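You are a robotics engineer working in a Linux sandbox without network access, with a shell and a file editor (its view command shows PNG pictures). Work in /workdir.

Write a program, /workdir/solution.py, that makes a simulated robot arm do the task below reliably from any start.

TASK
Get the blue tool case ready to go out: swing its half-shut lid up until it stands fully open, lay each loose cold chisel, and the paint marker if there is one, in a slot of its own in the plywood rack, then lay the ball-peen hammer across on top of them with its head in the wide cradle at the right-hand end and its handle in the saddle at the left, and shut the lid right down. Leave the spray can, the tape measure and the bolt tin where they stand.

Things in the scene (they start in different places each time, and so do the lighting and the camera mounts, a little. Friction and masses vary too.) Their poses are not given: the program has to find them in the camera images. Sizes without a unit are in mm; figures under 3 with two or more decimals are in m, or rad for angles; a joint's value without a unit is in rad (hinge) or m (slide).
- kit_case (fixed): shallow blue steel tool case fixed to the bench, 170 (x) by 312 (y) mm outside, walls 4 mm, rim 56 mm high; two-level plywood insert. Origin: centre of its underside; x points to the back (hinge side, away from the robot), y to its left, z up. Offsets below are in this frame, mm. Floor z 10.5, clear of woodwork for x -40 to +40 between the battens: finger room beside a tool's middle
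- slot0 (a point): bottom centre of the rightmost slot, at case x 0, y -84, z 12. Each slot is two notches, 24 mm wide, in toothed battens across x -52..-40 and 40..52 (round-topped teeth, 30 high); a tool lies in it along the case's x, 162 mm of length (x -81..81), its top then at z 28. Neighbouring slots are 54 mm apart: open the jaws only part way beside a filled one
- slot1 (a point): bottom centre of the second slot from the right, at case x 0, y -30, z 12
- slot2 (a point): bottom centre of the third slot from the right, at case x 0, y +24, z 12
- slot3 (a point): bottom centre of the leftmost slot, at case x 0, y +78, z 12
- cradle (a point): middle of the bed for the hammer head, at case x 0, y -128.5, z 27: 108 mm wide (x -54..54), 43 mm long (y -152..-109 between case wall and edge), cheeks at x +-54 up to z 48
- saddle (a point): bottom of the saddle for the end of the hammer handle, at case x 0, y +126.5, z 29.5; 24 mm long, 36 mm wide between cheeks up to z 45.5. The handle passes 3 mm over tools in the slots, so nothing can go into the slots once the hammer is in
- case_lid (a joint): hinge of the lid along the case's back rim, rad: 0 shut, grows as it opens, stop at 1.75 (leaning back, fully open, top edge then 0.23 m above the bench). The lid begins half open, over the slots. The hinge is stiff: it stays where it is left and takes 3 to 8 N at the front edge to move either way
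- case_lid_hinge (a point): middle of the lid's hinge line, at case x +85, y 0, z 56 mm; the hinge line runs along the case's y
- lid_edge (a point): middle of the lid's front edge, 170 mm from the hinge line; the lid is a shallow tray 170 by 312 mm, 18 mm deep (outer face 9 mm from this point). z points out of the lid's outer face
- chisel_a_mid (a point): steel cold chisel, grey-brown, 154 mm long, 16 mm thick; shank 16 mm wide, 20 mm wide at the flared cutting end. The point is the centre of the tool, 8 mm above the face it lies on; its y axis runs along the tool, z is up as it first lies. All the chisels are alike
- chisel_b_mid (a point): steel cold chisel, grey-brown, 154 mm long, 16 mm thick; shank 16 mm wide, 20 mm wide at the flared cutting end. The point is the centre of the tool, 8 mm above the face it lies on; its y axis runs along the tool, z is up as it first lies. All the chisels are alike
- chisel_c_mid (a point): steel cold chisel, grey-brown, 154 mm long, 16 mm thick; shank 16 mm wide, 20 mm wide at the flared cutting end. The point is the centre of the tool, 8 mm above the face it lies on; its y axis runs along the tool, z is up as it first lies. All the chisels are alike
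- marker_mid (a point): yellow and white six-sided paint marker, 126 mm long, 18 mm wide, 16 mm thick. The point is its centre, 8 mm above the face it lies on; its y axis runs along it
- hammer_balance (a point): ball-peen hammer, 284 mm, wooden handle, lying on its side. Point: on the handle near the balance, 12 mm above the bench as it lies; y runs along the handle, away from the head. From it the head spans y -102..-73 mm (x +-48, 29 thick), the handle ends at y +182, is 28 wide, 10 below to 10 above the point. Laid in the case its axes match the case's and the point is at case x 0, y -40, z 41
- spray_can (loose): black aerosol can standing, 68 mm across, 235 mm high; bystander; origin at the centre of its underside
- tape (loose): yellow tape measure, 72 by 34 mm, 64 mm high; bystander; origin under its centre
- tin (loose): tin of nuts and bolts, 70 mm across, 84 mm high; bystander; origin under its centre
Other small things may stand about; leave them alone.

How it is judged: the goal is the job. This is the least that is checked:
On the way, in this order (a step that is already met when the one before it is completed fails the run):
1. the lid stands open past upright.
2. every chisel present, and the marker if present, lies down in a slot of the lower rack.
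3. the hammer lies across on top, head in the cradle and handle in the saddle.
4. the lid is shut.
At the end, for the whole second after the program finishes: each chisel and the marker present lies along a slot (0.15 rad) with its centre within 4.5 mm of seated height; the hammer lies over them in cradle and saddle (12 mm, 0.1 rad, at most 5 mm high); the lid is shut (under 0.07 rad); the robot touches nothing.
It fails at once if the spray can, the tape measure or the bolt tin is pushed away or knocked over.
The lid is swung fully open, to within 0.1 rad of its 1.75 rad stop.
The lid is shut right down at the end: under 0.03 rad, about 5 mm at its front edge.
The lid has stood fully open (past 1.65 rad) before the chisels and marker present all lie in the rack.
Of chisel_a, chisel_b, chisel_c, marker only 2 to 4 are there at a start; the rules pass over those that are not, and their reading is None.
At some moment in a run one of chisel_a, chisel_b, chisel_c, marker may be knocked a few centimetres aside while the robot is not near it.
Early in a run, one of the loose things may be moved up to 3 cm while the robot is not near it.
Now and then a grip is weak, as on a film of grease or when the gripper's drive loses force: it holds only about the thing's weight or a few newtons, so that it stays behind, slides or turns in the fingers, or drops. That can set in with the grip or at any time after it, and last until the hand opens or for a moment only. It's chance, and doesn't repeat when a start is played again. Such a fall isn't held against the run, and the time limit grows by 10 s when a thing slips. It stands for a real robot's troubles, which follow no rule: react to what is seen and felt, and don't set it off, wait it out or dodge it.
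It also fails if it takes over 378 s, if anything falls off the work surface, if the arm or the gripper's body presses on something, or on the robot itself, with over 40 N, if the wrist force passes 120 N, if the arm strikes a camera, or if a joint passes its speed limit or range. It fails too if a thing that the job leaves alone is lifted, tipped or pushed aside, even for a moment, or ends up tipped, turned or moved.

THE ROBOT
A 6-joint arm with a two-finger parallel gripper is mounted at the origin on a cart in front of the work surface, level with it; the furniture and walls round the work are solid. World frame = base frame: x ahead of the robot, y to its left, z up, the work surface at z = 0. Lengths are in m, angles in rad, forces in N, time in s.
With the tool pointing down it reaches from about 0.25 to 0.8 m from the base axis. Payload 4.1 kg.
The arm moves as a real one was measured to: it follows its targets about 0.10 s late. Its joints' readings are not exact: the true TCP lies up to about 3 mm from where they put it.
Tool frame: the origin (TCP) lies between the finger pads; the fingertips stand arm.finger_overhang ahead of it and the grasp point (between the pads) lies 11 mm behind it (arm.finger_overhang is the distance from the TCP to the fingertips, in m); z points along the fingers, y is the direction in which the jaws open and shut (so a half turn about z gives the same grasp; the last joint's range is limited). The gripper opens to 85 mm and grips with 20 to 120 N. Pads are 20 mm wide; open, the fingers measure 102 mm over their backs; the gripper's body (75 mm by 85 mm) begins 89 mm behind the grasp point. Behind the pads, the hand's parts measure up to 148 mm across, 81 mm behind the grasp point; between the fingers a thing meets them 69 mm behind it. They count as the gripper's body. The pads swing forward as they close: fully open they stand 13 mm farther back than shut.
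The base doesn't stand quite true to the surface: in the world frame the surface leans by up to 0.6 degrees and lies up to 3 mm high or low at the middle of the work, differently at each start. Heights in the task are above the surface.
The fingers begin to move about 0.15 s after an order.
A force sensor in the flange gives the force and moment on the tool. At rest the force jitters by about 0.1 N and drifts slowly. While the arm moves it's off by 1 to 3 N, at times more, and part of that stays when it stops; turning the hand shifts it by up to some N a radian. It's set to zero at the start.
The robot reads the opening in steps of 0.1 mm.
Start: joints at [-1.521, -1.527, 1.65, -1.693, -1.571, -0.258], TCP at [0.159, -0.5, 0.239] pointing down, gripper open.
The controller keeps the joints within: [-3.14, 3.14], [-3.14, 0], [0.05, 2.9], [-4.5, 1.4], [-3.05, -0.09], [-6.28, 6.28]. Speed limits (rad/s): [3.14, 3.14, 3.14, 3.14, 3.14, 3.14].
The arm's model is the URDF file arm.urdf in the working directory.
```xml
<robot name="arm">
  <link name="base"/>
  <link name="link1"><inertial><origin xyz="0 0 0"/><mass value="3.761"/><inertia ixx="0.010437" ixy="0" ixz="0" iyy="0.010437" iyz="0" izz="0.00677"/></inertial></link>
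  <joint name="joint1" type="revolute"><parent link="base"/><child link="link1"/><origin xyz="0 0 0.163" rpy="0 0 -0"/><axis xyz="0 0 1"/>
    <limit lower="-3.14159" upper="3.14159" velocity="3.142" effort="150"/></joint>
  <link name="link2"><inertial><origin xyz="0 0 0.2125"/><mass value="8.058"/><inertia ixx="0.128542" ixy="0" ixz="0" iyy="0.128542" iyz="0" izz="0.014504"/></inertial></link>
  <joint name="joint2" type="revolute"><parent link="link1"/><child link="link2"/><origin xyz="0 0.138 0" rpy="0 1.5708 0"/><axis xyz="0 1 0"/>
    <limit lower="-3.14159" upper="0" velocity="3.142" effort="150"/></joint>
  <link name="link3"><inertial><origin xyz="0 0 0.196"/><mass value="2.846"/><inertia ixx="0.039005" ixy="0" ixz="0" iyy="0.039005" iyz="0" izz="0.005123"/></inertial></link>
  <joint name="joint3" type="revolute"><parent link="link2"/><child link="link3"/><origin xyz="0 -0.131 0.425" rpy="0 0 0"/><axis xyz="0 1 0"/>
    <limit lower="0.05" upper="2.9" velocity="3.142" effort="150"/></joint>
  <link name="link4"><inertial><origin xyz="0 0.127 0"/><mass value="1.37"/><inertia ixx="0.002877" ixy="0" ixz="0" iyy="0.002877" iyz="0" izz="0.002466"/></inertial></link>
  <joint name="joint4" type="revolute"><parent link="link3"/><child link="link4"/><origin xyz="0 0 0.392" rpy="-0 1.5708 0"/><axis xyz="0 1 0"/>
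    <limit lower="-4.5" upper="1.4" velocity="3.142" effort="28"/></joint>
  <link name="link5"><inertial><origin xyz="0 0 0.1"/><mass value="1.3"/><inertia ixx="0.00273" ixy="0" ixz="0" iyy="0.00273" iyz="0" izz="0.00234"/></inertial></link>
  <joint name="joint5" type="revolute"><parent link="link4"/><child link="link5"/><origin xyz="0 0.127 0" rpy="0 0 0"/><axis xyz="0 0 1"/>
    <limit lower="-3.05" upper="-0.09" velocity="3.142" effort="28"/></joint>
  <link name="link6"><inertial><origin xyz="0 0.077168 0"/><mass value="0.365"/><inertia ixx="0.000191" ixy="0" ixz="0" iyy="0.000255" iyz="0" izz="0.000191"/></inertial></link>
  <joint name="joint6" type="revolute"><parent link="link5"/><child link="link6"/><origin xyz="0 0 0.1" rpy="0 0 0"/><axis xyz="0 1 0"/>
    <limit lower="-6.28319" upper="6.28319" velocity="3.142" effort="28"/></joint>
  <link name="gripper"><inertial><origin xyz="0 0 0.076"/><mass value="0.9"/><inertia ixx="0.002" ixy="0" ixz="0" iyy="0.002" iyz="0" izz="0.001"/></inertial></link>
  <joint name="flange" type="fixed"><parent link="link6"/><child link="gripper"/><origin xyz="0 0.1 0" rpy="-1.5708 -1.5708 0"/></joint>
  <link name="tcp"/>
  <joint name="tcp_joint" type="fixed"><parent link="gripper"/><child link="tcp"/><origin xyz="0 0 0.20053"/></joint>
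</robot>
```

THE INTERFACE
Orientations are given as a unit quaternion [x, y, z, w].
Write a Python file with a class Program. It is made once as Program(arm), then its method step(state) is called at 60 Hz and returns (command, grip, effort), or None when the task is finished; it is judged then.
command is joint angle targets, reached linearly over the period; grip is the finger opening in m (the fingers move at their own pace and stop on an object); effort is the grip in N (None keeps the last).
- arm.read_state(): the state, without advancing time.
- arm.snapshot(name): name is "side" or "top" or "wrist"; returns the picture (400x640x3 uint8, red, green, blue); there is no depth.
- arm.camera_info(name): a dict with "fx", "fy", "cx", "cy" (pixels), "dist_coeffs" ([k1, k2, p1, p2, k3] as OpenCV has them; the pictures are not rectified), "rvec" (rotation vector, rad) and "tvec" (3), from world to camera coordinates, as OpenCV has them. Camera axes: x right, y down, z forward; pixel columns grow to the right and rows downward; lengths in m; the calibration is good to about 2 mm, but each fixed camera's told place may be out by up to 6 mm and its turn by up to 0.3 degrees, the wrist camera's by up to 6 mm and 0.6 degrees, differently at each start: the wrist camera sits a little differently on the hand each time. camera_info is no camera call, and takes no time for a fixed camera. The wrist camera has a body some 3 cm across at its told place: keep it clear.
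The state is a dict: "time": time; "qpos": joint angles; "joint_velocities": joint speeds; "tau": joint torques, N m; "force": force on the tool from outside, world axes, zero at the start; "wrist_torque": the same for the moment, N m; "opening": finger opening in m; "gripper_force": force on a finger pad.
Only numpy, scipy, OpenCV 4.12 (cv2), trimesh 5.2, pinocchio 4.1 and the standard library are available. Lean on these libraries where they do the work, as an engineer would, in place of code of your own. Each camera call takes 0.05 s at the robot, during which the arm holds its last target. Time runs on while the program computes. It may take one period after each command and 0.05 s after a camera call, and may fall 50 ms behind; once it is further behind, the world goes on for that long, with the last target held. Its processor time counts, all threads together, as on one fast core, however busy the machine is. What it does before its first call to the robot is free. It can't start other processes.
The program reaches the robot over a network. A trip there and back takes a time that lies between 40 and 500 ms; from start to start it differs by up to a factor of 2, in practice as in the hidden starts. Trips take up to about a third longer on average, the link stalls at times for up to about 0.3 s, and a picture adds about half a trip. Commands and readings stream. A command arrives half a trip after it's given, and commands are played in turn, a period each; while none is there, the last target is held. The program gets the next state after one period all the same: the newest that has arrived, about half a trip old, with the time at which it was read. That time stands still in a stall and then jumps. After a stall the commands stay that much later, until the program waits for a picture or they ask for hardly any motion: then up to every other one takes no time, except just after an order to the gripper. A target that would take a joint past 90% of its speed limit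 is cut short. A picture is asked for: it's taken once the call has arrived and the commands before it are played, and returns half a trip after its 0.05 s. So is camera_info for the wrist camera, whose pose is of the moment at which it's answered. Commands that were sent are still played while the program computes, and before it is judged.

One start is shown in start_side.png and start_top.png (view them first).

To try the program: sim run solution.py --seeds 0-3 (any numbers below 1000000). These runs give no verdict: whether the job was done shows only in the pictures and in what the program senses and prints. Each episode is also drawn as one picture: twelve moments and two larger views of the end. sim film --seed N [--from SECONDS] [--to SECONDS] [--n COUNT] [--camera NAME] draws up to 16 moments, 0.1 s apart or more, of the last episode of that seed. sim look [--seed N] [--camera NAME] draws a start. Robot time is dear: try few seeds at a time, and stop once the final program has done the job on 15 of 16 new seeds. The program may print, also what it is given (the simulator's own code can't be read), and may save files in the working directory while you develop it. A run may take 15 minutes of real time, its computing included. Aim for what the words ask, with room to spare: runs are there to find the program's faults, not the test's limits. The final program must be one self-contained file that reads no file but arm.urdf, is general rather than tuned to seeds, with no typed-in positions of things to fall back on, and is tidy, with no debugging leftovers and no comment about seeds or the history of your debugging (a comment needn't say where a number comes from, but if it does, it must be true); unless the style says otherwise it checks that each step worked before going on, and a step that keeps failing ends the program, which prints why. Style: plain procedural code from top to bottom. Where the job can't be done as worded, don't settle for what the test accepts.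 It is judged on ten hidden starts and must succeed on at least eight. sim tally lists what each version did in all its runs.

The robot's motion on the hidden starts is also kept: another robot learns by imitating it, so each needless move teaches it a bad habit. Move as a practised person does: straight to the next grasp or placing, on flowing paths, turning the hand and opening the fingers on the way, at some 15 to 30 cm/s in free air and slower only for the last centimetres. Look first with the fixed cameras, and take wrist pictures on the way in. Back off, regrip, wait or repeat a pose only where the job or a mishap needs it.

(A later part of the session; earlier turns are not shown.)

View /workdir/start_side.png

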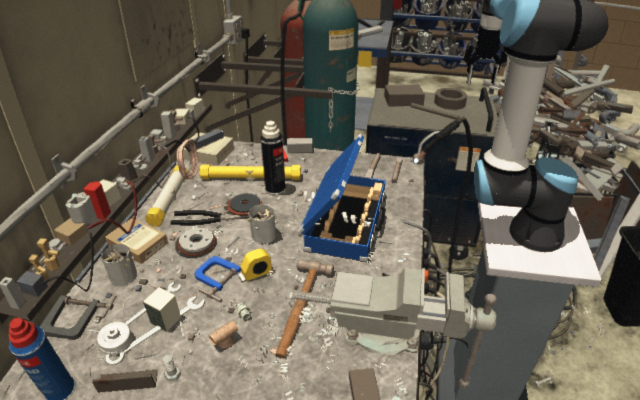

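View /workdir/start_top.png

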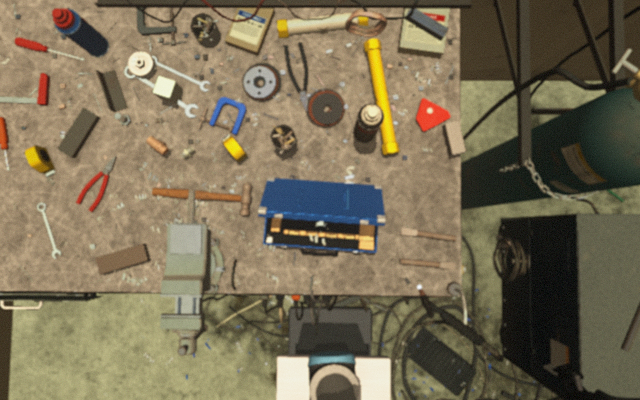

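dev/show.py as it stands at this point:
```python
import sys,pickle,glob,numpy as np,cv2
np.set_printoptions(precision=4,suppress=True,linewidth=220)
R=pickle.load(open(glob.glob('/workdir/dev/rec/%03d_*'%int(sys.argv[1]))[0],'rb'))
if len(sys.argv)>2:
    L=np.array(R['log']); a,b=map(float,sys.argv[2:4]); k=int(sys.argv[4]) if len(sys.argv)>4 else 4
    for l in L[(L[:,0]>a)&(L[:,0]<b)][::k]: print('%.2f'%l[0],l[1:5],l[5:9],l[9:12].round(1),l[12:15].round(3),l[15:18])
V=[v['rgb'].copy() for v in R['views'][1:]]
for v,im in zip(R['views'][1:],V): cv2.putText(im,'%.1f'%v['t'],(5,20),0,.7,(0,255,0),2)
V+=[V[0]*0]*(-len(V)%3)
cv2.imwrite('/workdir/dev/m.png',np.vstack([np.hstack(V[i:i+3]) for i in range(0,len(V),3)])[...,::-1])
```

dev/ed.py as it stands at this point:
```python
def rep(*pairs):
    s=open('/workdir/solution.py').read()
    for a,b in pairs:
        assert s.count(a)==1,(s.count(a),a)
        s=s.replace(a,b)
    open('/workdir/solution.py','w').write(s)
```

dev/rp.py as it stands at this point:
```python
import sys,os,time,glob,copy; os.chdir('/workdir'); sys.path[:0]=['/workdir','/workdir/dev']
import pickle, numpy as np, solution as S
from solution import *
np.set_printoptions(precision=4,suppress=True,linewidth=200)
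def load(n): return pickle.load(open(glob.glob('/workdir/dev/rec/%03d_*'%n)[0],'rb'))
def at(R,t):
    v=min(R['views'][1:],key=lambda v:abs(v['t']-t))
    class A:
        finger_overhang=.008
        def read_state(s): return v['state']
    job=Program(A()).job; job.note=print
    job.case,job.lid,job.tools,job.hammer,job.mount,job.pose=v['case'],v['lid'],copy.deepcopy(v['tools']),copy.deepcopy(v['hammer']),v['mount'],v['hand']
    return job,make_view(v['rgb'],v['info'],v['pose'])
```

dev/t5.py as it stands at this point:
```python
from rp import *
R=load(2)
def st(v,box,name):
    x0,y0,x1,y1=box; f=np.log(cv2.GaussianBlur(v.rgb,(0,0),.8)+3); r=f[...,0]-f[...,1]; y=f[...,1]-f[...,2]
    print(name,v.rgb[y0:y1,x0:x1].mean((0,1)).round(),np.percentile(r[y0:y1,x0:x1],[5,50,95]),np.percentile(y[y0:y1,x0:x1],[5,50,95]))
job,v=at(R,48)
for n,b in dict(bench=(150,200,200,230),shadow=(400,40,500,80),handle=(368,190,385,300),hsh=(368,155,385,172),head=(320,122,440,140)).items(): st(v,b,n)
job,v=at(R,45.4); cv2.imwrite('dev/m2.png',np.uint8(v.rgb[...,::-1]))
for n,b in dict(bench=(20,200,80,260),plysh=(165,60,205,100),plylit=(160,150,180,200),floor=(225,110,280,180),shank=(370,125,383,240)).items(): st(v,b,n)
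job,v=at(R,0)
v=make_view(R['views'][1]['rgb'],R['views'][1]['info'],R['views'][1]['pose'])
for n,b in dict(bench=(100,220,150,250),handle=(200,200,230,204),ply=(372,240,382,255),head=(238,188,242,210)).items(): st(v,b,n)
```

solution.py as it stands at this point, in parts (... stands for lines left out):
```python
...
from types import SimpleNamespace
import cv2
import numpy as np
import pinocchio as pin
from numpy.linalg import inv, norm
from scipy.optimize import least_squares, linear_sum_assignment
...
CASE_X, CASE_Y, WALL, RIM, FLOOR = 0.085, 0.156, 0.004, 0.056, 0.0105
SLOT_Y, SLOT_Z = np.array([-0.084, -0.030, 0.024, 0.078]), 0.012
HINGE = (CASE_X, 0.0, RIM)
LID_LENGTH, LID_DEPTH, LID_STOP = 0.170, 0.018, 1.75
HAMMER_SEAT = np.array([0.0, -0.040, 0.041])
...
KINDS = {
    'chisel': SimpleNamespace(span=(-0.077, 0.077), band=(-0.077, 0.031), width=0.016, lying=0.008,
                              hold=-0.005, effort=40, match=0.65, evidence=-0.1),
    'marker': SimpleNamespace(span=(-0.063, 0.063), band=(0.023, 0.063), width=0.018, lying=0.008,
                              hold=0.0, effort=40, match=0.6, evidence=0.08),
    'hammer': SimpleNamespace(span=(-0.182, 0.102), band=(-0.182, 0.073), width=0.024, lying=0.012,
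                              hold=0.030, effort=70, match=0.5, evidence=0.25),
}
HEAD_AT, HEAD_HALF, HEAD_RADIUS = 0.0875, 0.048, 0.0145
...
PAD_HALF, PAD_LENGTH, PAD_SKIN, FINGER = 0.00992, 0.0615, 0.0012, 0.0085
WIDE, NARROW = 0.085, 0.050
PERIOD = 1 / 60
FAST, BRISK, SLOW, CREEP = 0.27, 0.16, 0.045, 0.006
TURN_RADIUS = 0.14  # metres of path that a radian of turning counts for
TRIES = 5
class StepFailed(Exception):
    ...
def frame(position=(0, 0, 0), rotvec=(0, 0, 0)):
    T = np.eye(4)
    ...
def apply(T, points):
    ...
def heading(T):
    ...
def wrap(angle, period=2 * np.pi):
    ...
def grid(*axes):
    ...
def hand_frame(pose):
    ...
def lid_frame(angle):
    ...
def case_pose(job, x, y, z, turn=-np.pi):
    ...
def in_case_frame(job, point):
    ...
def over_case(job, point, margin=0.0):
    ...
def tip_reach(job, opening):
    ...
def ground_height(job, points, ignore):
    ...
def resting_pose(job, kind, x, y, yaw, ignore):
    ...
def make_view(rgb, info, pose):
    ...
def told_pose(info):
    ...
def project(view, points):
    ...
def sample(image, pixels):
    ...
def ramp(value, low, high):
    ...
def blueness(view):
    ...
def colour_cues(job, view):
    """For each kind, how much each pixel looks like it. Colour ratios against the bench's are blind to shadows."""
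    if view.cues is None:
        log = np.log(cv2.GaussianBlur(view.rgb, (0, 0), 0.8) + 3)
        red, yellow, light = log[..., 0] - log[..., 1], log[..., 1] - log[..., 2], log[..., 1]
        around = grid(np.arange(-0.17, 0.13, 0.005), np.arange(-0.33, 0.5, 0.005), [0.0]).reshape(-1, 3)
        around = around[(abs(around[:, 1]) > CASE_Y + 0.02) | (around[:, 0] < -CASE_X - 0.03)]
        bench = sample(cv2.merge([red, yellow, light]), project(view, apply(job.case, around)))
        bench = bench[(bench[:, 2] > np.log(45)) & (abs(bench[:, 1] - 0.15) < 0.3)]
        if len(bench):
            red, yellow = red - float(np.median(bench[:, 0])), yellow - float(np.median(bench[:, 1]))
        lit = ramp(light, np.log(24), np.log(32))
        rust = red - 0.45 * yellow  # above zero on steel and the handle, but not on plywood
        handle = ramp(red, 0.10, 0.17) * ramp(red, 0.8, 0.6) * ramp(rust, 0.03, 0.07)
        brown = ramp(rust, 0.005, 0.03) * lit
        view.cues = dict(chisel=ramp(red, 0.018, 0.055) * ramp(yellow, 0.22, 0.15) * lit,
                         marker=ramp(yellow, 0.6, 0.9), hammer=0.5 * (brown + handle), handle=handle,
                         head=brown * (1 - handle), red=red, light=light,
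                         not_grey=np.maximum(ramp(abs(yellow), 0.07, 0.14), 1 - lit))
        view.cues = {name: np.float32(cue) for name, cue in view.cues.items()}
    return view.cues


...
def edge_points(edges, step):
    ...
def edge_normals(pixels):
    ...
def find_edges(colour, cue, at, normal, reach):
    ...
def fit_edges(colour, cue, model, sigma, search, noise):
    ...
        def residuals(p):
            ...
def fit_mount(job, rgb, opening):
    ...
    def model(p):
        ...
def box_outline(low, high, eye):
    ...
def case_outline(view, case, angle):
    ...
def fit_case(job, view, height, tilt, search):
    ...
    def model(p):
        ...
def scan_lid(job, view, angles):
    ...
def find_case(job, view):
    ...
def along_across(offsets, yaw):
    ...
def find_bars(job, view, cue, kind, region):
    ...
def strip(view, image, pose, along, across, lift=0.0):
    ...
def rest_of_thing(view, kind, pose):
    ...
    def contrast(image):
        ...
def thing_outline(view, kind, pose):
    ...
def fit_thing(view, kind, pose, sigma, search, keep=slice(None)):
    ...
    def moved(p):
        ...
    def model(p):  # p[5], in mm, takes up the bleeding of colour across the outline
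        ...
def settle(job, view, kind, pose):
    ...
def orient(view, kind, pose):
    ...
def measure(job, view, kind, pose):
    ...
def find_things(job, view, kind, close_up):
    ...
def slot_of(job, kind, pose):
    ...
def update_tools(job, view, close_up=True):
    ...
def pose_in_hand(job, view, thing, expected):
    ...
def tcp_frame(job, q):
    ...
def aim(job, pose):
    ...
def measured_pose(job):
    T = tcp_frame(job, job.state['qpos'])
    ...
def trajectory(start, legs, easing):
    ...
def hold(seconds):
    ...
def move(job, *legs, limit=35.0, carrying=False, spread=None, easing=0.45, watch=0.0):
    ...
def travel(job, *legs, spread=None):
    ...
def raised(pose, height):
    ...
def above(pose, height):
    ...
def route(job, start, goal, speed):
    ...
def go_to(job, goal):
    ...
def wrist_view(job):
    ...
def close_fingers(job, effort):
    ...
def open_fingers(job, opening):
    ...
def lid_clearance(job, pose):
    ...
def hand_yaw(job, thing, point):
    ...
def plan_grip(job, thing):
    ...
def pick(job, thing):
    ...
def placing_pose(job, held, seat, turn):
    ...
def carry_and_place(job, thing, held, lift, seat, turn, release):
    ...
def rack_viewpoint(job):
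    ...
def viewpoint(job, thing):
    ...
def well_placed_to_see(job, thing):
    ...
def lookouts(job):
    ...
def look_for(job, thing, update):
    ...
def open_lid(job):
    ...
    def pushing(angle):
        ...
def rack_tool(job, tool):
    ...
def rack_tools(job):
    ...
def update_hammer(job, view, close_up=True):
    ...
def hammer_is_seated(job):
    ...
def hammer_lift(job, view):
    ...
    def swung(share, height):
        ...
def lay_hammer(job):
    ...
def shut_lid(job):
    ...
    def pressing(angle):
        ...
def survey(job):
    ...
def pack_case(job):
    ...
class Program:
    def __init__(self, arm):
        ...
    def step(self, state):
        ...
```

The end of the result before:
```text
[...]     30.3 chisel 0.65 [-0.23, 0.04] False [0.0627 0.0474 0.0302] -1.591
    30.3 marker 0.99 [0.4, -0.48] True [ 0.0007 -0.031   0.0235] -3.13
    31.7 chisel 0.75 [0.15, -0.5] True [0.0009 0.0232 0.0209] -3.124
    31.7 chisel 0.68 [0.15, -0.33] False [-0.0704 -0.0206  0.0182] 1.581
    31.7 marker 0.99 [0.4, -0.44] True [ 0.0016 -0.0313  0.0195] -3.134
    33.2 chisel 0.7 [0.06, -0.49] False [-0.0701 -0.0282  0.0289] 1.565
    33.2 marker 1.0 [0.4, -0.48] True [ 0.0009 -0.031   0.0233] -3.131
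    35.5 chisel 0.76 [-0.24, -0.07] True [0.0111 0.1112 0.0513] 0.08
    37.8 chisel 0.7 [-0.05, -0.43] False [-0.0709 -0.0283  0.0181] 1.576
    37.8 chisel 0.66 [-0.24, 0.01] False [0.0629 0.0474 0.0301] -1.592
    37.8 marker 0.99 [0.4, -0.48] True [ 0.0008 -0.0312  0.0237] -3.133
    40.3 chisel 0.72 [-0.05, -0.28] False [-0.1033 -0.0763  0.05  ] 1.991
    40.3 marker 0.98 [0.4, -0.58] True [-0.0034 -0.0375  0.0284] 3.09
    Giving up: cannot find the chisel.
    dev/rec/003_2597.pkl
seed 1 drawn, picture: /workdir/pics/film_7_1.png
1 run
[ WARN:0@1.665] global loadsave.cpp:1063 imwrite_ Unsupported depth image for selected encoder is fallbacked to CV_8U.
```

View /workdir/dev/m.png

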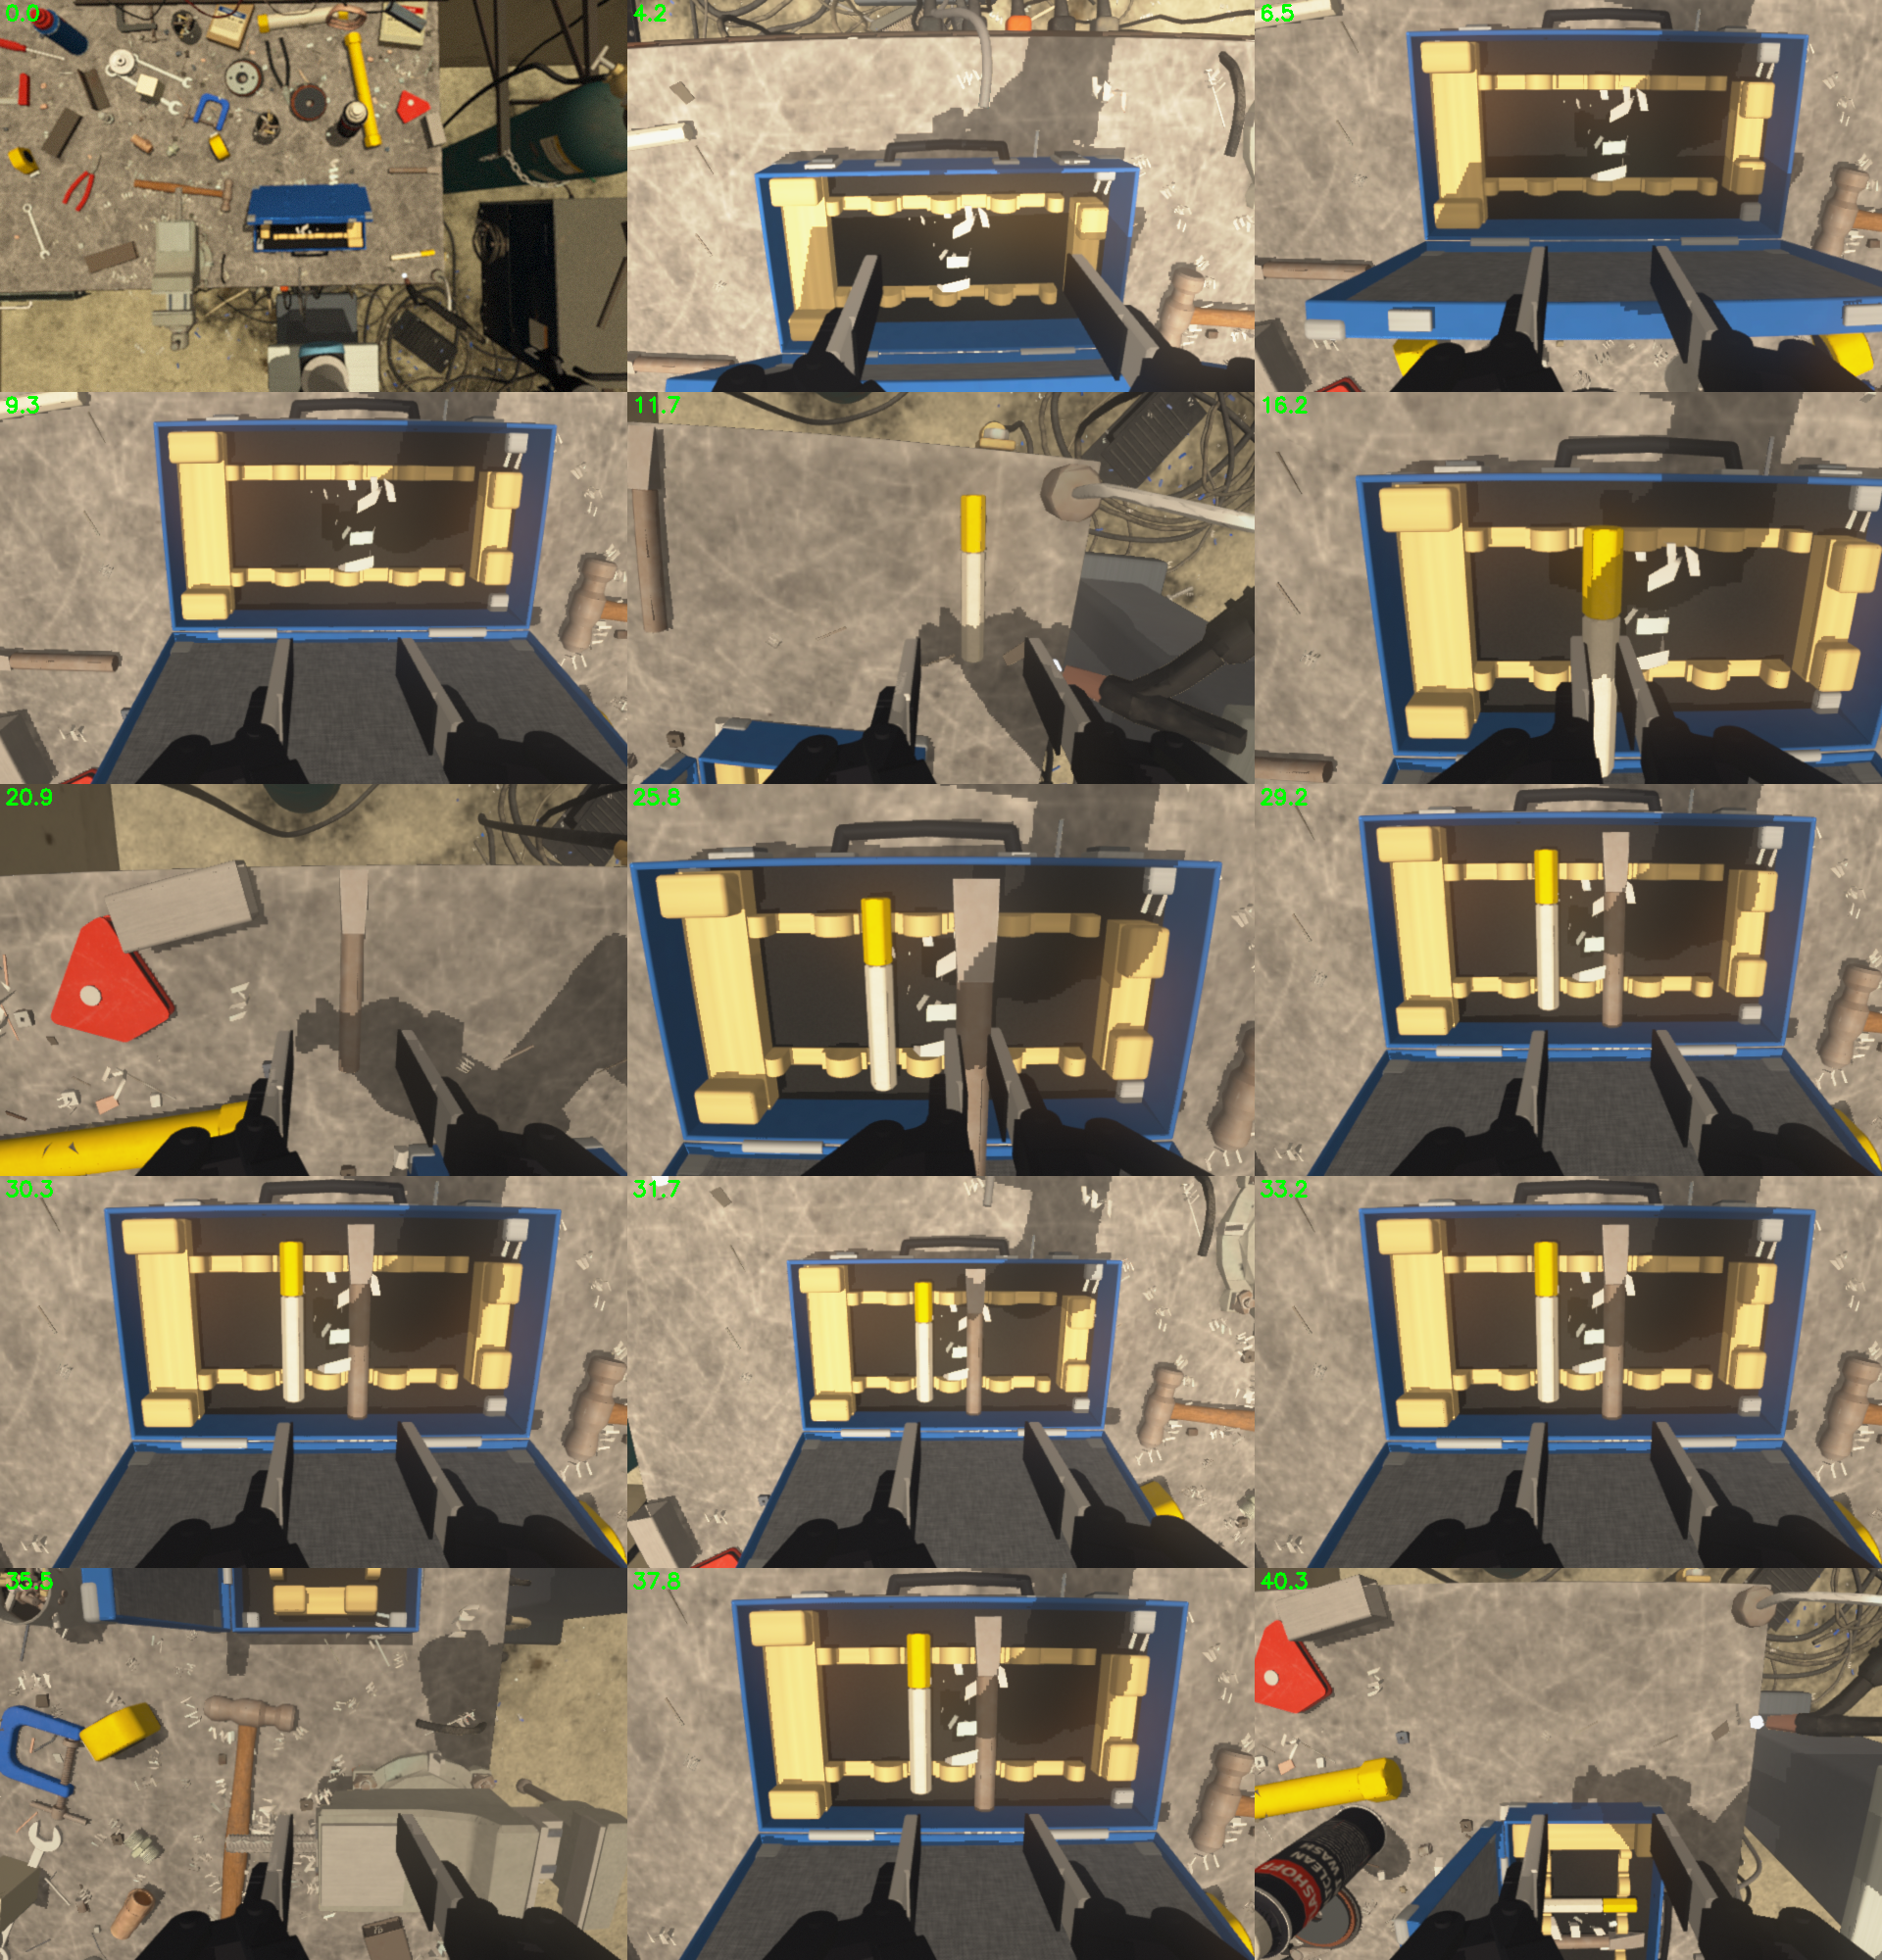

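```bash
cd /workdir/dev; python3 show.py 3 4.3 8.8 5;  python3 - <<'E'
from ed import rep
rep(("""        rust = red - 0.45""","""        # The case's black floor can glow brown beside highlights, so over it steel must also be the brighter.
        rim = [(x * CASE_X, y * CASE_Y, RIM) for x, y in ((1, 1), (1, -1), (-1, -1), (-1, 1))]
        inside = cv2.fillPoly(np.zeros_like(light), [np.int32(project(view, apply(job.case, rim)))], 1)
        brighter = ramp(cv2.morphologyEx(light, cv2.MORPH_TOPHAT, np.ones((55, 55))), 0.15, 0.35)
        lit *= np.maximum.reduce([1 - inside, brighter, ramp(light, np.log(85), np.log(105))])
        rust = red - 0.45"""))
E
cat > t5.py <<'E'
from rp import *
R=load(3); o=[]
for t in (25.8,29.2,31.7,35.5,40.3):
    job,v=at(R,t); t0=time.time(); update_tools(job,v); print(t,time.time()-t0); c=v.cues; o.append(np.hstack([v.rgb.mean(2),c['chisel']*255,c['hammer']*255]))
R=load(2)
job,v=at(R,48); update_hammer(job,v); c=v.cues; 
pts=thing_outline(v,'hammer',job.hammer.pose); p,seen=fit_thing(v,'hammer',job.hammer.pose,(.01,.01,.0003,.002,.03),8); print(seen*1)
b=c['hammer']*200
for u in project(v,apply(p,pts[:,0])): b[int(min(399,u[1]+.5)),int(u[0]+.5)]=255
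o.append(np.hstack([v.rgb.mean(2),c['chisel']*255,b]))
cv2.imwrite('dev/m2.png',np.uint8(np.vstack(o)))
E
python3 t5.py
```

View /workdir/dev/m2.png

```text
4.32 [ 0.4533  0.0398  0.1998 -3.1393] [ 0.4528  0.0399  0.2    -3.1394] [-6.3  2.  -0.1] [ 0.011  0.017 -0.005] [0.05  0.085 0.   ]
4.41 [ 0.4564  0.0392  0.1987 -3.1381] [ 0.4528  0.0399  0.2    -3.1394] [-6.5  1.9  0.1] [ 0.014  0.019 -0.002] [0.05  0.085 0.   ]
4.49 [ 0.4639  0.0378  0.196  -3.1353] [ 0.4528  0.0399  0.2    -3.1394] [-6.4  2.2 -0.3] [0.017 0.023 0.001] [0.05  0.085 0.   ]
4.54 [ 0.475   0.0358  0.1921 -3.1312] [ 0.4529  0.0399  0.2    -3.1393] [-6.6  2.1 -0.5] [ 0.021  0.03  -0.006] [0.05   0.0814 0.    ]
4.65 [ 0.4866  0.0339  0.1883 -3.1273] [ 0.4554  0.0395  0.1991 -3.1384] [-6.7  1.6  0.5] [ 0.032  0.117 -0.   ] [0.05   0.0653 0.    ]
4.74 [ 0.4968  0.0328  0.1863 -3.1249] [ 0.4619  0.0382  0.1969 -3.1359] [-6.   2.2  0.1] [ 0.032  0.089 -0.01 ] [0.05   0.0516 0.    ]
4.82 [ 0.5063  0.0325  0.1871 -3.124 ] [ 0.4693  0.0369  0.1942 -3.1333] [-6.5  2.4  0.1] [0.024 0.083 0.002] [0.05   0.0501 0.    ]
4.91 [ 0.5166  0.0326  0.1908 -3.1239] [ 0.4801  0.035   0.1906 -3.1294] [-6.7  1.8 -0.3] [ 0.008  0.033 -0.002] [0.05   0.0501 0.    ]
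4.99 [ 0.5283  0.0328  0.1958 -3.1239] [ 0.4907  0.0335  0.1876 -3.1265] [-6.4  1.4  0.2] [-0.009  0.002 -0.003] [0.05   0.0501 0.    ]
5.07 [ 0.5406  0.033   0.2006 -3.1239] [ 0.4995  0.0327  0.1867 -3.1249] [-6.6  1.5 -0.5] [-0.013  0.021 -0.004] [0.05   0.0501 0.    ]
5.15 [ 0.5483  0.0332  0.2029 -3.1239] [ 0.5089  0.0325  0.1885 -3.1242] [-17.9   2.5  13.1] [ 0.089  3.261 -0.053] [0.05   0.0501 5.8889]
5.24 [ 0.5406  0.0331  0.2001 -3.124 ] [ 0.521   0.0326  0.1934 -3.124 ] [-15.2   2.4   8.3] [-0.143  2.42  -0.073] [0.05   0.0501 4.3178]
5.33 [ 0.5195  0.0327  0.1924 -3.1242] [ 0.5331  0.0328  0.1982 -3.124 ] [-13.6   0.8   7.5] [-0.354  1.85  -0.077] [0.05   0.0501 3.3172]
5.41 [ 0.5071  0.0326  0.1878 -3.1243] [ 0.5441  0.0328  0.202  -3.1241] [-9.6  0.4  6. ] [-0.356  1.119 -0.079] [0.05   0.0501 2.5003]
5.49 [ 0.5071  0.0326  0.1878 -3.1243] [ 0.5448  0.0328  0.2018 -3.1241] [-2.5  2.   0.8] [ 0.028 -0.421  0.   ] [0.05   0.0501 0.    ]
5.57 [ 0.5075  0.0324  0.188  -3.1243] [ 0.5326  0.0327  0.197  -3.1241] [-3.1  2.5  1.2] [ 0.01  -0.131 -0.001] [0.05   0.0501 0.    ]
5.66 [ 0.5113  0.031   0.1895 -3.1243] [ 0.5139  0.0327  0.1902 -3.1241] [-8.3  2.2 -0.9] [ 0.025  0.398 -0.005] [0.05   0.0501 0.    ]
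5.74 [ 0.5219  0.0271  0.1938 -3.1242] [ 0.5082  0.0327  0.1883 -3.1243] [-6.7  2.2  0.1] [ 0.023  0.131 -0.002] [0.05   0.0501 0.    ]
5.83 [ 0.5378  0.0214  0.2002 -3.1241] [ 0.5077  0.0324  0.1882 -3.1243] [-6.2  1.6  0.2] [0.02  0.105 0.004] [0.05   0.0501 0.    ]
5.91 [ 0.5514  0.0164  0.2057 -3.124 ] [ 0.5106  0.0313  0.1893 -3.1241] [-7.6  3.2 -0.7] [ 0.084  0.178 -0.018] [0.05   0.0501 0.    ]
5.99 [ 0.5581  0.014   0.2084 -3.1239] [ 0.518   0.0286  0.1923 -3.1241] [-8.6  2.1 -0.4] [ 0.072  0.188 -0.002] [0.05   0.0501 0.    ]
6.08 [ 0.5596  0.0134  0.209  -3.1239] [ 0.5305  0.0241  0.1974 -3.1239] [-6.3  1.6  0.8] [0.031 0.072 0.001] [0.05   0.0501 0.    ]
6.16 [ 0.5597  0.0134  0.209  -3.1239] [ 0.5448  0.0189  0.2032 -3.124 ] [-4.9  2.  -0.2] [-0.026 -0.099  0.001] [0.05   0.0501 0.    ]
6.21 [ 0.5597  0.0134  0.209  -3.1239] [ 0.5511  0.0167  0.2055 -3.124 ] [-8.1  4.6 -0.2] [ 0.702  0.633 -0.03 ] [0.05   0.0501 1.3296]
6.60 [ 0.5597  0.0134  0.209  -3.1239] [ 0.5593  0.0137  0.2087 -3.1237] [-8.9  4.6 -2. ] [ 0.685  0.811 -0.046] [0.05   0.0501 1.3521]
6.67 [ 0.5594  0.0138  0.209  -3.1239] [ 0.5593  0.0137  0.2087 -3.1237] [-9.2  4.3 -1.6] [ 0.691  0.808 -0.049] [0.05   0.0501 1.3468]
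6.77 [ 0.5576  0.0166  0.2084 -3.124 ] [ 0.5593  0.0137  0.2087 -3.1237] [-9.   4.3 -1.9] [ 0.685  0.806 -0.053] [0.05   0.0501 1.3449]
6.83 [ 0.5544  0.0224  0.2072 -3.1242] [ 0.5593  0.0137  0.2087 -3.1237] [-9.1  4.3 -2.1] [ 0.689  0.808 -0.051] [0.05   0.0501 1.3424]
6.94 [ 0.5533  0.0283  0.2061 -3.1244] [ 0.5592  0.014   0.2087 -3.1238] [-6.7  2.2 -1. ] [-0.003  0.241 -0.03 ] [0.05   0.0501 0.4154]
7.03 [ 0.5577  0.0315  0.2059 -3.1245] [ 0.558   0.016   0.2084 -3.1242] [-5.9  1.3  0.2] [-0.055 -0.012 -0.006] [0.05   0.0501 0.    ]
7.11 [ 0.5673  0.0322  0.2067 -3.1245] [ 0.5554  0.0208  0.2075 -3.1244] [-6.4  2.4  0.4] [-0.007  0.045 -0.002] [0.05   0.0501 0.    ]
7.18 [ 0.5796  0.0324  0.2079 -3.1245] [ 0.5538  0.0258  0.2066 -3.1243] [-7.2  2.1 -0.6] [ 0.059  0.1   -0.   ] [0.05   0.0501 0.    ]
7.28 [ 0.5927  0.0327  0.2085 -3.1245] [ 0.5557  0.03    0.206  -3.1243] [-6.9  1.6 -0.5] [0.059 0.162 0.004] [0.05   0.0501 0.    ]
7.35 [ 0.6046  0.0329  0.2084 -3.1245] [ 0.5618  0.0315  0.2064 -3.1244] [-11.1  -0.9   2.5] [-0.649  1.046 -0.082] [0.05   0.0501 1.6398]
7.44 [ 0.6131  0.033   0.2078 -3.1245] [ 0.5736  0.032   0.2077 -3.1246] [-10.7   0.1   3.3] [-0.676  1.051 -0.084] [0.05   0.0501 1.7938]
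7.53 [ 0.6179  0.0331  0.2073 -3.1245] [ 0.5862  0.0322  0.2085 -3.1248] [-10.   -0.7   2.1] [-0.718  0.89  -0.092] [0.05   0.0501 1.5745]
7.59 [ 0.6206  0.0331  0.2069 -3.1245] [ 0.5962  0.0323  0.2087 -3.1248] [-8.8 -0.9  1.4] [-0.838  0.766 -0.111] [0.05   0.0501 1.436 ]
7.70 [ 0.6231  0.0332  0.2065 -3.1245] [ 0.6093  0.0325  0.208  -3.1249] [-8.1 -0.6  0.4] [-0.478  0.674 -0.072] [0.05   0.0501 1.3152]
7.78 [ 0.6251  0.0332  0.2062 -3.1245] [ 0.615   0.0327  0.2074 -3.1249] [-8.1 -0.8  0.2] [-0.759  0.677 -0.076] [0.05   0.0501 1.2704]
7.86 [ 0.6262  0.0332  0.2061 -3.1245] [ 0.6188  0.0327  0.2069 -3.1249] [-8.7 -1.  -0.9] [-0.763  0.74  -0.057] [0.05   0.0501 1.2895]
7.95 [ 0.6266  0.0332  0.206  -3.1245] [ 0.6218  0.0328  0.2065 -3.1249] [-8.2 -1.  -0.6] [-0.76   0.757 -0.068] [0.05   0.0501 1.2905]
8.03 [ 0.6266  0.0332  0.206  -3.1245] [ 0.6238  0.0328  0.2061 -3.1248] [-8.7 -0.4 -1.1] [-0.741  0.761 -0.066] [0.05   0.0501 1.3009]
8.07 [ 0.6266  0.0332  0.206  -3.1245] [ 0.6248  0.0329  0.206  -3.1248] [-9.9 -0.5 -0.1] [-0.785  1.204 -0.085] [0.05   0.0501 2.3675]
8.18 [ 0.6266  0.0332  0.206  -3.1245] [ 0.6252  0.0328  0.2058 -3.1249] [-22.5  -0.8   6.6] [-0.86   4.647 -0.09 ] [0.05   0.0501 8.2256]
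8.27 [ 0.6261  0.0331  0.206  -3.1245] [ 0.6253  0.0328  0.2058 -3.1249] [-24.1  -1.2   6.2] [-0.897  5.119 -0.099] [0.05   0.0501 9.0253]
8.36 [ 0.622   0.0318  0.2061 -3.1245] [ 0.6253  0.0328  0.2058 -3.1249] [-23.9  -1.4   6.3] [-0.902  5.146 -0.096] [0.05   0.0501 9.0694]
8.44 [ 0.6105  0.0281  0.2065 -3.1245] [ 0.6253  0.0328  0.2058 -3.1249] [-24.   -0.9   6.2] [-0.879  5.025 -0.086] [0.05   0.0501 8.8698]
8.53 [ 0.5925  0.0224  0.2071 -3.1245] [ 0.6249  0.0327  0.2059 -3.1249] [-13.9   0.7   2.1] [-0.422  2.249 -0.074] [0.05   0.0501 4.0198]
8.60 [ 0.5749  0.0168  0.2077 -3.1245] [ 0.6226  0.0319  0.2061 -3.1245] [-5.   3.3 -0.1] [ 0.08  -0.159 -0.003] [0.05   0.0501 0.    ]
8.67 [ 0.5642  0.0134  0.2081 -3.1245] [ 0.6157  0.0297  0.2062 -3.1244] [-5.   2.7 -0.2] [ 0.074 -0.157  0.002] [0.05   0.0501 0.    ]
8.77 [ 0.5606  0.0122  0.2082 -3.1245] [ 0.5974  0.0238  0.2068 -3.1243] [-4.7  2.3 -0. ] [ 0.023 -0.03  -0.014] [0.05   0.0501 0.    ]
chisel 0.87 [-0.01, 0.33] False [0.0561 0.0318 0.0516] 0.095
marker 1.0 [0.4, -0.5] True [ 0.0012 -0.0304  0.0197] -3.13
25.8 0.1740412712097168
chisel 0.94 [0.15, -0.47] True [-0.0002  0.0221  0.023 ] -3.118
marker 0.99 [0.4, -0.48] True [ 0.0006 -0.0305  0.0227] -3.123
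29.2 0.16226935386657715
chisel 0.96 [0.15, -0.49] True [0.0006 0.0223 0.0219] -3.119
marker 0.99 [0.4, -0.44] True [ 0.0016 -0.0313  0.0195] -3.134
31.7 0.16779875755310059
35.5 0.1058807373046875
marker 0.98 [0.4, -0.58] True [-0.0034 -0.0375  0.0284] 3.09
40.3 0.1335914134979248
hammer 0.9 [0.02, 0.86] False [0.037  0.3649 0.0119] -1.49
[0 0 0 0 0 0 0 0 1 1 1 1 1 1 1 1 0 0 0 0 0 0 0 0 0 0 0 1 1 1 1 1 1 1 1 1 1 1 1 1 1 1 1 1 1 1 1 1 1 1 1 1 1 1 1 1 1 1 1 1 1 1 1 1 1 1 1 1 1 1 1 1 1 1 1 1 1 1 1 1 1 1 1 1 1 1 1 0 0 0 0 0 0 0 0 0 0 0 1
 1 1 1 1 1 1 1 1 1 1 1 1 0 0 0 0 0 0 0 1 1 1 1 1 1 1 1 1 1 1 1 1 1 1 1 1 1 1 1 1 1 1 1 1 1 1 1 1 1 1 1 0 0 0 0 0 0 0 0 1 1 1 1 1 1 1 0]
```

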